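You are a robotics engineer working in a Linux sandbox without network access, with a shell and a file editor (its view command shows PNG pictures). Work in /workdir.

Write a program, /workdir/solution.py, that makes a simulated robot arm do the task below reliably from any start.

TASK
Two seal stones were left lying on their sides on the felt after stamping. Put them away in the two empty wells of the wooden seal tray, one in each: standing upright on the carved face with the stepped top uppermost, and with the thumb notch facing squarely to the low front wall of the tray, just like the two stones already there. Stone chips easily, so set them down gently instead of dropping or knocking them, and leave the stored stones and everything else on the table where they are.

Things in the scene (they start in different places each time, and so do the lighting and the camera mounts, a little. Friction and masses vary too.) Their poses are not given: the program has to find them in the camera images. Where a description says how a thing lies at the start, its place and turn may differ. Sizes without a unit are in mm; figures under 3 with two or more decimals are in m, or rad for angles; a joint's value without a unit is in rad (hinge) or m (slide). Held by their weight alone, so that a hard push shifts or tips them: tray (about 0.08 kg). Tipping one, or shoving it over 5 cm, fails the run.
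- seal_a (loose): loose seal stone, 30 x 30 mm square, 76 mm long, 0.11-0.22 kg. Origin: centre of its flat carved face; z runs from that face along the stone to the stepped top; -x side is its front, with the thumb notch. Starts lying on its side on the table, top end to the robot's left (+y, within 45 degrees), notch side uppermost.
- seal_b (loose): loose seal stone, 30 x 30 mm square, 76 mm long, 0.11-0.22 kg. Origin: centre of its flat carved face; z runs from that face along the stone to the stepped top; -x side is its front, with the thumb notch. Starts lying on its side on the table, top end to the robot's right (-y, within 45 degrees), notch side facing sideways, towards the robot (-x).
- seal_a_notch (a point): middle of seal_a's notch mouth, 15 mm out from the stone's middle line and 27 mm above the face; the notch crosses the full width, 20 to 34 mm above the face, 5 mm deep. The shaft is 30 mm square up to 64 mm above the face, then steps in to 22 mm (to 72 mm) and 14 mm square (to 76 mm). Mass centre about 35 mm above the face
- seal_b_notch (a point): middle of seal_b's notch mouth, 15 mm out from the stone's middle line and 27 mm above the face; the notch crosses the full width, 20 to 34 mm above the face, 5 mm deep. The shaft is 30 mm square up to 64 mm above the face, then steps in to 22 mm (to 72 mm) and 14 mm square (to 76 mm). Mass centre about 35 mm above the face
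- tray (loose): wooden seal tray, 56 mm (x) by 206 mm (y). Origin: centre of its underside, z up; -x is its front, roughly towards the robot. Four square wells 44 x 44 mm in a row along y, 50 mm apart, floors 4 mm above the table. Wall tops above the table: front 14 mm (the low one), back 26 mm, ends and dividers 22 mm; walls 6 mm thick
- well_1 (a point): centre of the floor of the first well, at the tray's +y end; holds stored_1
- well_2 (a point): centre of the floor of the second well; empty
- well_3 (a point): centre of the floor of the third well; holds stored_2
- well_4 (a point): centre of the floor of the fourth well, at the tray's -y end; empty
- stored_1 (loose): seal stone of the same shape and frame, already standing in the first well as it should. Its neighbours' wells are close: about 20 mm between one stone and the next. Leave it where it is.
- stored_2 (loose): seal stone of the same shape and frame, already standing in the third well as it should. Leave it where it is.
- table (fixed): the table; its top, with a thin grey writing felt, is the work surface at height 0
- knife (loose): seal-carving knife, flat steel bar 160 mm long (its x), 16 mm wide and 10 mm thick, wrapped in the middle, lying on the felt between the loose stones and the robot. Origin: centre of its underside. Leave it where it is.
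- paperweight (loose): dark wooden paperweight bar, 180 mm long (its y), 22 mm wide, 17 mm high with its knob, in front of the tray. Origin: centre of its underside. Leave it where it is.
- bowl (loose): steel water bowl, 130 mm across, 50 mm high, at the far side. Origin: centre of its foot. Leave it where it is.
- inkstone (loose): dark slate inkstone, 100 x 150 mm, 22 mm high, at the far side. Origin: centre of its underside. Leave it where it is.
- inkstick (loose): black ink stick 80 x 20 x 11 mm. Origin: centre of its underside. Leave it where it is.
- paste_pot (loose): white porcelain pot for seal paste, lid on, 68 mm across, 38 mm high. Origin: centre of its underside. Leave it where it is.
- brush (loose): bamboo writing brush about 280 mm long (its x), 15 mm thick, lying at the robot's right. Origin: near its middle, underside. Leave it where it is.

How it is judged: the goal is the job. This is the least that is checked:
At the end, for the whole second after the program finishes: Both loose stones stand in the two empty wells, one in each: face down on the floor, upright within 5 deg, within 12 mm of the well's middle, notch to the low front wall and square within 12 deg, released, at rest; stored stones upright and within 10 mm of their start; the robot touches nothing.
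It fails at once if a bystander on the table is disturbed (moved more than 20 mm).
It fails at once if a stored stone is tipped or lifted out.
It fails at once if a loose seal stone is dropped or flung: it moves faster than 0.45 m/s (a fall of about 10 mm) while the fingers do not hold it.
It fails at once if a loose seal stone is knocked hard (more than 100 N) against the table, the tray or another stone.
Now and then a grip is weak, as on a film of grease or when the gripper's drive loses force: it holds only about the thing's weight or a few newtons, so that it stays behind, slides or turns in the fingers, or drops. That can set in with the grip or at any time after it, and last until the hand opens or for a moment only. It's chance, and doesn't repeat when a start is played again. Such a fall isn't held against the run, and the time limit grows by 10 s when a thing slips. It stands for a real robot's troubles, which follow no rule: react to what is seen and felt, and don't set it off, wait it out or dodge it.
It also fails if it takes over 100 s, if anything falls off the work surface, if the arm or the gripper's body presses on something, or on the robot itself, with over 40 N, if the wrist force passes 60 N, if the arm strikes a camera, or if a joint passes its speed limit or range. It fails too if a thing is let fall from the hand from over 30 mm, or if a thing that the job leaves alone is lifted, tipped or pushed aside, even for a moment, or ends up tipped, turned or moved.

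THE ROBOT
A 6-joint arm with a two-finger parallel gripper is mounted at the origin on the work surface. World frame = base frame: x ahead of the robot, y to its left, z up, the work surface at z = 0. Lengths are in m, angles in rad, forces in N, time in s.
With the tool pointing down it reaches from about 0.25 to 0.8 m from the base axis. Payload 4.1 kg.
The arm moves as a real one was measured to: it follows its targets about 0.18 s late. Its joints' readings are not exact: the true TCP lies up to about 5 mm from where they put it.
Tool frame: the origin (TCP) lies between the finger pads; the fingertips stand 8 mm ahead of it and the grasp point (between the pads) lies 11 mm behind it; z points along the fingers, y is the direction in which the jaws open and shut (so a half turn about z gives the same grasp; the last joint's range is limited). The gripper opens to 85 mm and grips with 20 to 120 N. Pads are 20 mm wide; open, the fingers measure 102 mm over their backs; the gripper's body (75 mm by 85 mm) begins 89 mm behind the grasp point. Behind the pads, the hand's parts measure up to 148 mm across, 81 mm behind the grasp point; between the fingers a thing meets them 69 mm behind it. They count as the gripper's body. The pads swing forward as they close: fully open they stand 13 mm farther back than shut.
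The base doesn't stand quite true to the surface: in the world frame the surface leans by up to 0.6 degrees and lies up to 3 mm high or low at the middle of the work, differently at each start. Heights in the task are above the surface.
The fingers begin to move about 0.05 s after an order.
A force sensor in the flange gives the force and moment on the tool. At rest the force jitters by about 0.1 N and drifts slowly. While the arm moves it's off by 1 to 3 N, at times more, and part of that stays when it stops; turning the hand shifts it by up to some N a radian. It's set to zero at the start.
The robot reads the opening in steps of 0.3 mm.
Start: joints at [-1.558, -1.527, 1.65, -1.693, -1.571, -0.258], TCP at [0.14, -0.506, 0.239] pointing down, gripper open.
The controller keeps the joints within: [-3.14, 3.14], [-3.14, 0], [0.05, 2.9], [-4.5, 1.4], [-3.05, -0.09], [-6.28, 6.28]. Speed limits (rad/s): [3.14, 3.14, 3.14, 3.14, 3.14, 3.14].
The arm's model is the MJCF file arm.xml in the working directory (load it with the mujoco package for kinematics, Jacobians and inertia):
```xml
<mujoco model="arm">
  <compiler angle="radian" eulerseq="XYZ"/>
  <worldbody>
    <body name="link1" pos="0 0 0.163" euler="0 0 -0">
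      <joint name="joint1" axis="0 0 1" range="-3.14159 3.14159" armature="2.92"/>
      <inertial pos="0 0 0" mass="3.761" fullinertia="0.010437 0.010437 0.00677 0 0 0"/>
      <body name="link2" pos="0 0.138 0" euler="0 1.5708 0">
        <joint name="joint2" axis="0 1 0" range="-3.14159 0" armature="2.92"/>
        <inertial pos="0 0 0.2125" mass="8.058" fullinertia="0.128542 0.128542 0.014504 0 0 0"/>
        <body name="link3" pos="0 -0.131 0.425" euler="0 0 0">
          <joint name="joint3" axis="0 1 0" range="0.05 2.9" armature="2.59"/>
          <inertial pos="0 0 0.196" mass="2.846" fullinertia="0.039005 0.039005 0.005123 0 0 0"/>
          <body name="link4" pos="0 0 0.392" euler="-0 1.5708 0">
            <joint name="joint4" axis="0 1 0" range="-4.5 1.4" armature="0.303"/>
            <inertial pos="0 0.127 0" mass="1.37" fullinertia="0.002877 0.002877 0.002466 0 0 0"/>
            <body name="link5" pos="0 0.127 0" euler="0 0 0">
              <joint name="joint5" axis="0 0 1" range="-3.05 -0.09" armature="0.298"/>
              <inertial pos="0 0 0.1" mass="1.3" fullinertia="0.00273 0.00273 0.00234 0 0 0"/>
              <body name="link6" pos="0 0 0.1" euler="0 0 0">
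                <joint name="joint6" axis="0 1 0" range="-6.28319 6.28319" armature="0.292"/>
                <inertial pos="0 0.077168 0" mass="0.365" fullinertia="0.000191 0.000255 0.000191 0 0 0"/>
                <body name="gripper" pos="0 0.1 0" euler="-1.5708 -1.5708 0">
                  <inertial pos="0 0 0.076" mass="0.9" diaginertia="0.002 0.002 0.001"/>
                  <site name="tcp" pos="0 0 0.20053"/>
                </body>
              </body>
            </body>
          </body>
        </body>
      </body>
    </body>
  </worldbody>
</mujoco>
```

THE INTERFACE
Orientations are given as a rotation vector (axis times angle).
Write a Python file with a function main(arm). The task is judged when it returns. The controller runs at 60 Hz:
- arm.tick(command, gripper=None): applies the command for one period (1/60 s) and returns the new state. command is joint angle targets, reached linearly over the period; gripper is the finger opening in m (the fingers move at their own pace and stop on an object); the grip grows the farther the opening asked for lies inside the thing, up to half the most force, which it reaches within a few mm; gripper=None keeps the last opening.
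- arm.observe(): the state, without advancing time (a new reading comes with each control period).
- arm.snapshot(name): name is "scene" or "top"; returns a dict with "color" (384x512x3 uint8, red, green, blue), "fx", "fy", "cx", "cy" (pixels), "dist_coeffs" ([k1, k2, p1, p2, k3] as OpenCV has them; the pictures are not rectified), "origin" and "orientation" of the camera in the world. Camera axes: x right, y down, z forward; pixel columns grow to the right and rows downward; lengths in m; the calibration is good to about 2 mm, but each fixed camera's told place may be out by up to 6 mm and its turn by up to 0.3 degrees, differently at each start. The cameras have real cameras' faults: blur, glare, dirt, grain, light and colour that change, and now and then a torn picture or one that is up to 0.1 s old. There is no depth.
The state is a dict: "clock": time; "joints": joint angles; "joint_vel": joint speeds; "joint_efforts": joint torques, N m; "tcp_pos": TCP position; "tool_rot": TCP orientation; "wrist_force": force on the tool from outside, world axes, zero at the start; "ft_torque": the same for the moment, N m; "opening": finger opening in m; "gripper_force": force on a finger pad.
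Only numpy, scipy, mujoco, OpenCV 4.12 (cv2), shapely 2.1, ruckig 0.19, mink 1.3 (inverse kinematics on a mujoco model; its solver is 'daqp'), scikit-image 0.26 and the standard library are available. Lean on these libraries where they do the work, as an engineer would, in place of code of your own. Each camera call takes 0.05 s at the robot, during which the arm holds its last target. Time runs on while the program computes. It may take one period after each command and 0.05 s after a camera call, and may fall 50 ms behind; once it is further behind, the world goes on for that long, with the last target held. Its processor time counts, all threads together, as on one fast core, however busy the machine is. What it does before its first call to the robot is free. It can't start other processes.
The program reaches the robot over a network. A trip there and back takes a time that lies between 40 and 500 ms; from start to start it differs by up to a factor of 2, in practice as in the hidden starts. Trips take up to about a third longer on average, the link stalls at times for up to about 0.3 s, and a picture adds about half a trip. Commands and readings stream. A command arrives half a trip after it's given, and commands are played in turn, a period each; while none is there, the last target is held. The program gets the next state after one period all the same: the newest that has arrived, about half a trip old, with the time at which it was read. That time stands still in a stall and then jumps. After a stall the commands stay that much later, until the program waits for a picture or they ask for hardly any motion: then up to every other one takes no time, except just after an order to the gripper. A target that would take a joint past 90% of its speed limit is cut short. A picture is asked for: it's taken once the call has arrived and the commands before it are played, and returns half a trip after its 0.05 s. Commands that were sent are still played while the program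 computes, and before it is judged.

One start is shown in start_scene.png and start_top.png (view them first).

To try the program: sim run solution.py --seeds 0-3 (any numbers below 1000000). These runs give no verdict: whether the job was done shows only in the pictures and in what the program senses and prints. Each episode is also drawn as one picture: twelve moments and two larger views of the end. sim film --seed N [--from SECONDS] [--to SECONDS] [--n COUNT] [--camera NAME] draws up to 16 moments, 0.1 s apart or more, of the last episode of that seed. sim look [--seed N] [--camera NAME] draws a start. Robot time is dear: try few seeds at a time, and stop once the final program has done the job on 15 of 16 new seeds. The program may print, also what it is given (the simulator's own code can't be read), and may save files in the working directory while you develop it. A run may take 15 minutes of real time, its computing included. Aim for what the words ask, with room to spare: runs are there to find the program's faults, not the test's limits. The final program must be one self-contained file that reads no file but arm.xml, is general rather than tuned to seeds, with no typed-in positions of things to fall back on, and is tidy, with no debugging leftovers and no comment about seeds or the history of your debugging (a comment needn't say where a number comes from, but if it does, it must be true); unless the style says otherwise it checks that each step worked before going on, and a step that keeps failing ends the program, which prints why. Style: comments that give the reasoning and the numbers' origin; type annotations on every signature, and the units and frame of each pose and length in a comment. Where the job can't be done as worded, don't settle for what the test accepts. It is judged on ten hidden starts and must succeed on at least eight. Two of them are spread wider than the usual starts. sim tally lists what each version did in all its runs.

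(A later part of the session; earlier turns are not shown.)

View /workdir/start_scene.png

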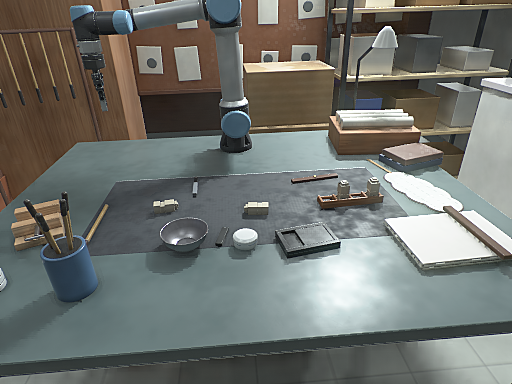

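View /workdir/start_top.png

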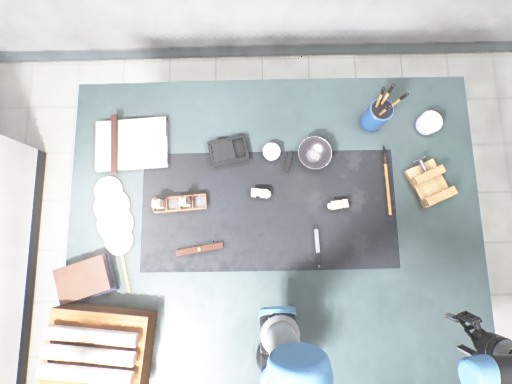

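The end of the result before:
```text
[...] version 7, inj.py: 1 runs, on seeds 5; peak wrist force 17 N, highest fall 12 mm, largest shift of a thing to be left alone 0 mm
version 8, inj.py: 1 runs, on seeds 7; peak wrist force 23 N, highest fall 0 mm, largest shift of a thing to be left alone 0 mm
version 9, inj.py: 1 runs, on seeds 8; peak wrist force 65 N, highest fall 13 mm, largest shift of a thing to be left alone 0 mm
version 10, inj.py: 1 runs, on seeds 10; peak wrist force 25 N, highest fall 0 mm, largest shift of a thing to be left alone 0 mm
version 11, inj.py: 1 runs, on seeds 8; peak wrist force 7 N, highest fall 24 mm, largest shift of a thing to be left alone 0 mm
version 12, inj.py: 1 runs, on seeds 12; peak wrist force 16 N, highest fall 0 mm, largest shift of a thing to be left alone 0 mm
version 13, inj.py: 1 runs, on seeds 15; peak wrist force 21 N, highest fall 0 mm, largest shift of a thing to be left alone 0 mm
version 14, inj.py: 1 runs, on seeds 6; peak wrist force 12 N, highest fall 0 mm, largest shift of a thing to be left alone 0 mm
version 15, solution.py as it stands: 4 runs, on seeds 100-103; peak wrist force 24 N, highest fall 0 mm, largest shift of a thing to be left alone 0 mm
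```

```bash
cd /workdir && sim run solution.py --seeds 104-107; sim tally | tail -1
```

```text
seed 104: ran (61.21 s, 4.4 s of it while the program computed)
  peaks (forces smoothed over 0.04 s; joint_speed as a share of its limit): {'wrist_N': 28.9, 'joint_speed': 0.75}
  printed:
    well 2 filled at 32 s: 3.5 mm off centre, +1 deg off square
    well 4 filled at 58 s: 1.9 mm off centre, -1 deg off square
    both stones stand in their wells
seed 105: ran (60.44 s, 3.88 s of it while the program computed)
  peaks (forces smoothed over 0.04 s; joint_speed as a share of its limit): {'wrist_N': 19.28, 'joint_speed': 0.72}
  printed:
    well 2 filled at 31 s: 1.5 mm off centre, +3 deg off square
    well 4 filled at 58 s: 0.9 mm off centre, -0 deg off square
    both stones stand in their wells
seed 106: ran (62.23 s, 4.27 s of it while the program computed)
  peaks (forces smoothed over 0.04 s; joint_speed as a share of its limit): {'wrist_N': 25.26, 'joint_speed': 0.75}
  printed:
    well 2 filled at 33 s: 1.9 mm off centre, +3 deg off square
    well 4 filled at 60 s: 0.1 mm off centre, +1 deg off square
    both stones stand in their wells
seed 107: ran (59.58 s, 4.53 s of it while the program computed)
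  peaks (forces smoothed over 0.04 s; joint_speed as a share of its limit): {'wrist_N': 26.28, 'joint_speed': 0.76}
  printed:
    well 2 filled at 31 s: 3.4 mm off centre, -2 deg off square
    well 4 filled at 57 s: 1.2 mm off centre, -0 deg off square
    both stones stand in their wells
seed 104 drawn, picture: /workdir/pics/film_30_104.png
seed 105 drawn, picture: /workdir/pics/film_30_105.png
seed 106 drawn, picture: /workdir/pics/film_30_106.png
seed 107 drawn, picture: /workdir/pics/film_30_107.png
4 run
version 15, solution.py as it stands: 8 runs, on seeds 100-107; peak wrist force 29 N, highest fall 0 mm, largest shift of a thing to be left alone 0 mm
```

```bash
cd /workdir && sim run solution.py --seeds 108-111; sim tally | tail -1
```

```bash
cd /workdir && python -c "
import cv2,numpy as np
rows=[cv2.imread(f)[675:] for f in ['pics/film_26_101.png','pics/film_26_102.png','pics/film_30_104.png','pics/film_30_105.png','pics/film_30_106.png','pics/film_30_107.png']]
t=[np.hstack([cv2.resize(r[180:310,120:300],None,fx=2.5,fy=2.5,interpolation=cv2.INTER_CUBIC),cv2.resize(r[160:290,920:1100],None,fx=2.5,fy=2.5,interpolation=cv2.INTER_CUBIC)]) for r in rows]
cv2.imwrite('a.png',np.vstack([np.hstack(t[i:i+2]) for i in (0,2,4)]))"
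```

View /workdir/a.png

```text
seed 108: ran (69.06 s, 6.44 s of it while the program computed)
  peaks (forces smoothed over 0.04 s; joint_speed as a share of its limit): {'wrist_N': 22.44, 'joint_speed': 0.76}
  printed:
    well 2 filled at 31 s: 0.9 mm off centre, +1 deg off square
    setback at 38 s: the grip weakened as the stone was lifted
    well 4 filled at 66 s: 0.9 mm off centre, -3 deg off square
    both stones stand in their wells
seed 109: ran (58.22 s, 4.74 s of it while the program computed)
  peaks (forces smoothed over 0.04 s; joint_speed as a share of its limit): {'wrist_N': 24.17, 'joint_speed': 0.73}
  printed:
    well 2 filled at 32 s: 1.0 mm off centre, +2 deg off square
    well 4 filled at 56 s: 0.9 mm off centre, +2 deg off square
    both stones stand in their wells
seed 110: ran (61.34 s, 4.89 s of it while the program computed)
  peaks (forces smoothed over 0.04 s; joint_speed as a share of its limit): {'wrist_N': 20.35, 'joint_speed': 0.75}
  printed:
    well 2 filled at 33 s: 3.5 mm off centre, -3 deg off square
    well 4 filled at 59 s: 2.3 mm off centre, -0 deg off square
    both stones stand in their wells
seed 111: ran (61.91 s, 4.92 s of it while the program computed)
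  peaks (forces smoothed over 0.04 s; joint_speed as a share of its limit): {'wrist_N': 26.51, 'joint_speed': 0.63}
  printed:
    well 2 filled at 33 s: 1.9 mm off centre, +1 deg off square
    well 4 filled at 59 s: 1.1 mm off centre, +1 deg off square
    both stones stand in their wells
seed 108 drawn, picture: /workdir/pics/film_34_108.png
seed 109 drawn, picture: /workdir/pics/film_34_109.png
seed 110 drawn, picture: /workdir/pics/film_34_110.png
seed 111 drawn, picture: /workdir/pics/film_34_111.png
4 run
version 15, solution.py as it stands: 12 runs, on seeds 100-111; peak wrist force 29 N, highest fall 0 mm, largest shift of a thing to be left alone 0 mm
```

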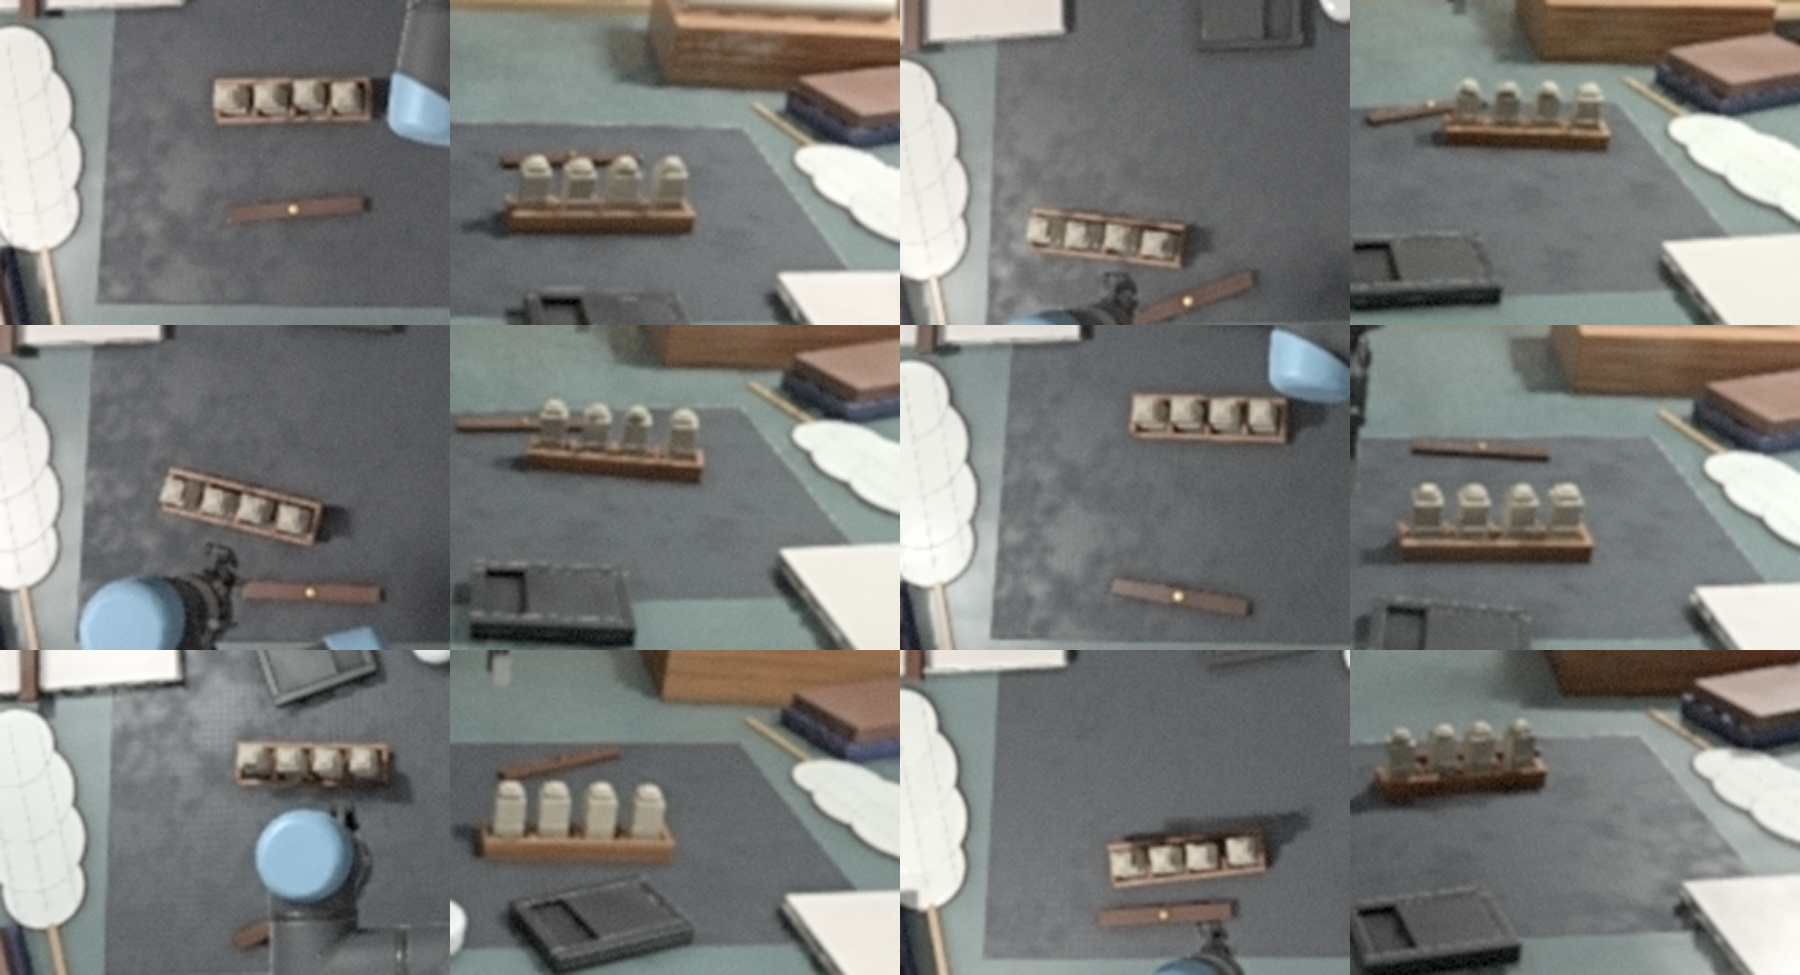

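```bash
cd /workdir && sim run solution.py --seeds 112-115; sim tally | tail -1
```

```text
seed 112: ran (71.96 s, 6.25 s of it while the program computed)
  peaks (forces smoothed over 0.04 s; joint_speed as a share of its limit): {'wrist_N': 21.84, 'joint_speed': 0.75}
  printed:
    well 2 filled at 32 s: 3.6 mm off centre, -5 deg off square
    setback at 55 s: the grip weakened as the stone was lifted
    well 4 filled at 69 s: 2.4 mm off centre, +0 deg off square
    both stones stand in their wells
seed 113: ran (65.95 s, 5.6 s of it while the program computed)
  peaks (forces smoothed over 0.04 s; joint_speed as a share of its limit): {'wrist_N': 29.16, 'joint_speed': 0.71}
  printed:
    well 2 filled at 31 s: 0.5 mm off centre, +2 deg off square
    setback at 50 s: the grip weakened as the stone was lifted
    well 4 filled at 63 s: 0.4 mm off centre, -0 deg off square
    both stones stand in their wells
seed 114: ran (58.68 s, 4.71 s of it while the program computed)
  peaks (forces smoothed over 0.04 s; joint_speed as a share of its limit): {'wrist_N': 26.31, 'joint_speed': 0.75}
  printed:
    well 2 filled at 31 s: 4.6 mm off centre, +4 deg off square
    well 4 filled at 56 s: 2.7 mm off centre, -0 deg off square
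    both stones stand in their wells
seed 115: ran (63.49 s, 4.83 s of it while the program computed)
  peaks (forces smoothed over 0.04 s; joint_speed as a share of its limit): {'wrist_N': 18.47, 'joint_speed': 0.75}
  printed:
    well 2 filled at 33 s: 1.7 mm off centre, +3 deg off square
    well 4 filled at 61 s: 1.2 mm off centre, +1 deg off square
    both stones stand in their wells
seed 112 drawn, picture: /workdir/pics/film_38_112.png
seed 113 drawn, picture: /workdir/pics/film_38_113.png
seed 114 drawn, picture: /workdir/pics/film_38_114.png
seed 115 drawn, picture: /workdir/pics/film_38_115.png
4 run
version 15, solution.py as it stands: 16 runs, on seeds 100-115; peak wrist force 29 N, highest fall 0 mm, largest shift of a thing to be left alone 0 mm
```

```bash
cd /workdir && python -c "
import cv2,numpy as np,glob
fs=['pics/film_34_%d.png'%i for i in range(108,112)]+['pics/film_38_%d.png'%i for i in range(112,116)]
rows=[cv2.imread(f)[675:] for f in fs]
t=[np.hstack([cv2.resize(r[180:310,120:300],None,fx=2.5,fy=2.5,interpolation=cv2.INTER_CUBIC),cv2.resize(r[160:290,920:1100],None,fx=2.5,fy=2.5,interpolation=cv2.INTER_CUBIC)]) for r in rows]
cv2.imwrite('a.png',np.vstack([np.hstack(t[i:i+2]) for i in (0,2,4,6)]))"; grep -n -i "seed\|debug\|open(" solution.py; python - <<'EOF'
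import ast
t=ast.parse(open('/workdir/solution.py').read())
for n in ast.walk(t):
    if isinstance(n,ast.FunctionDef):
        if n.returns is None or any(a.annotation is None and a.arg!='self' for a in n.args.args) or not ast.get_docstring(n): print(n.name,n.lineno)
EOF
```

View /workdir/a.png

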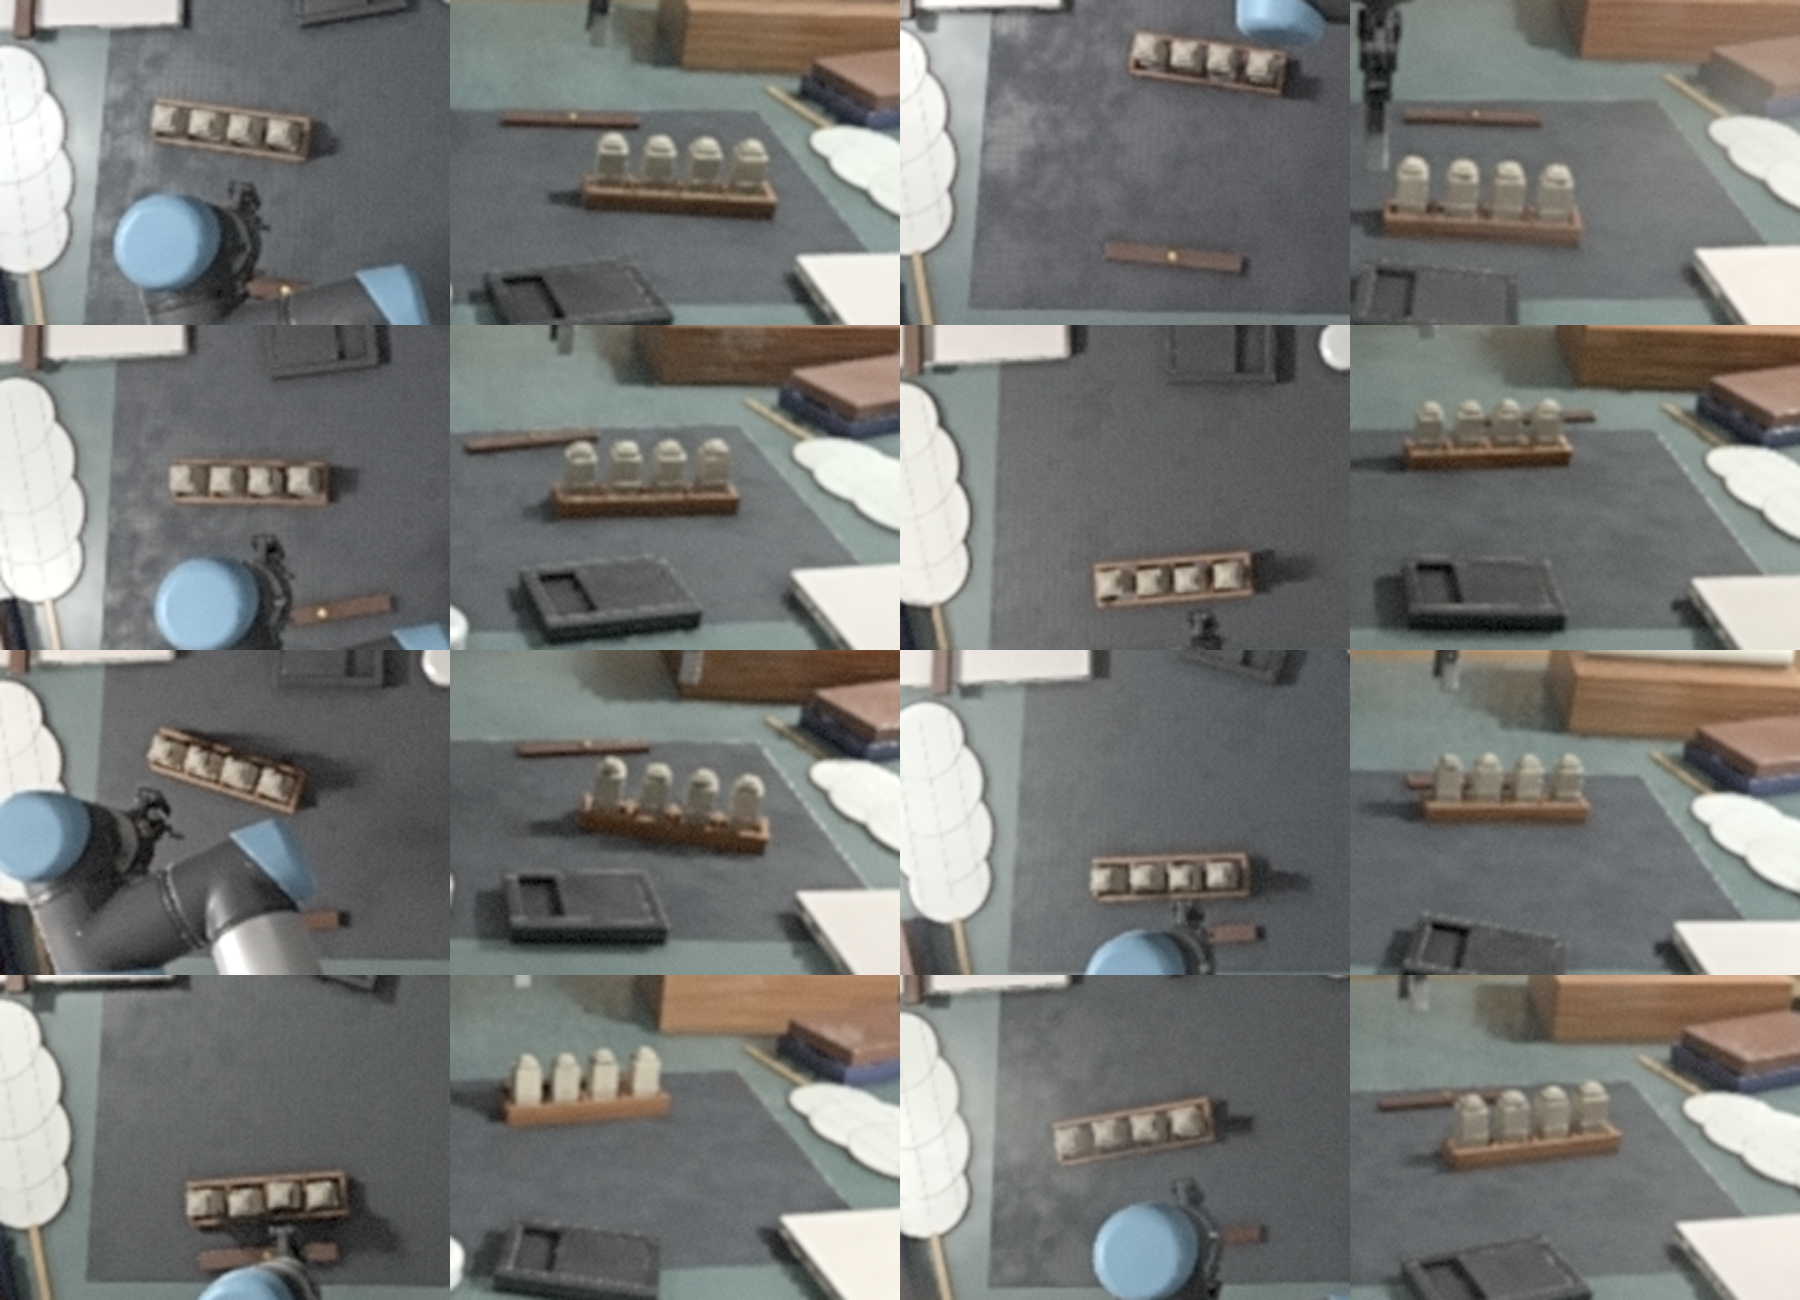

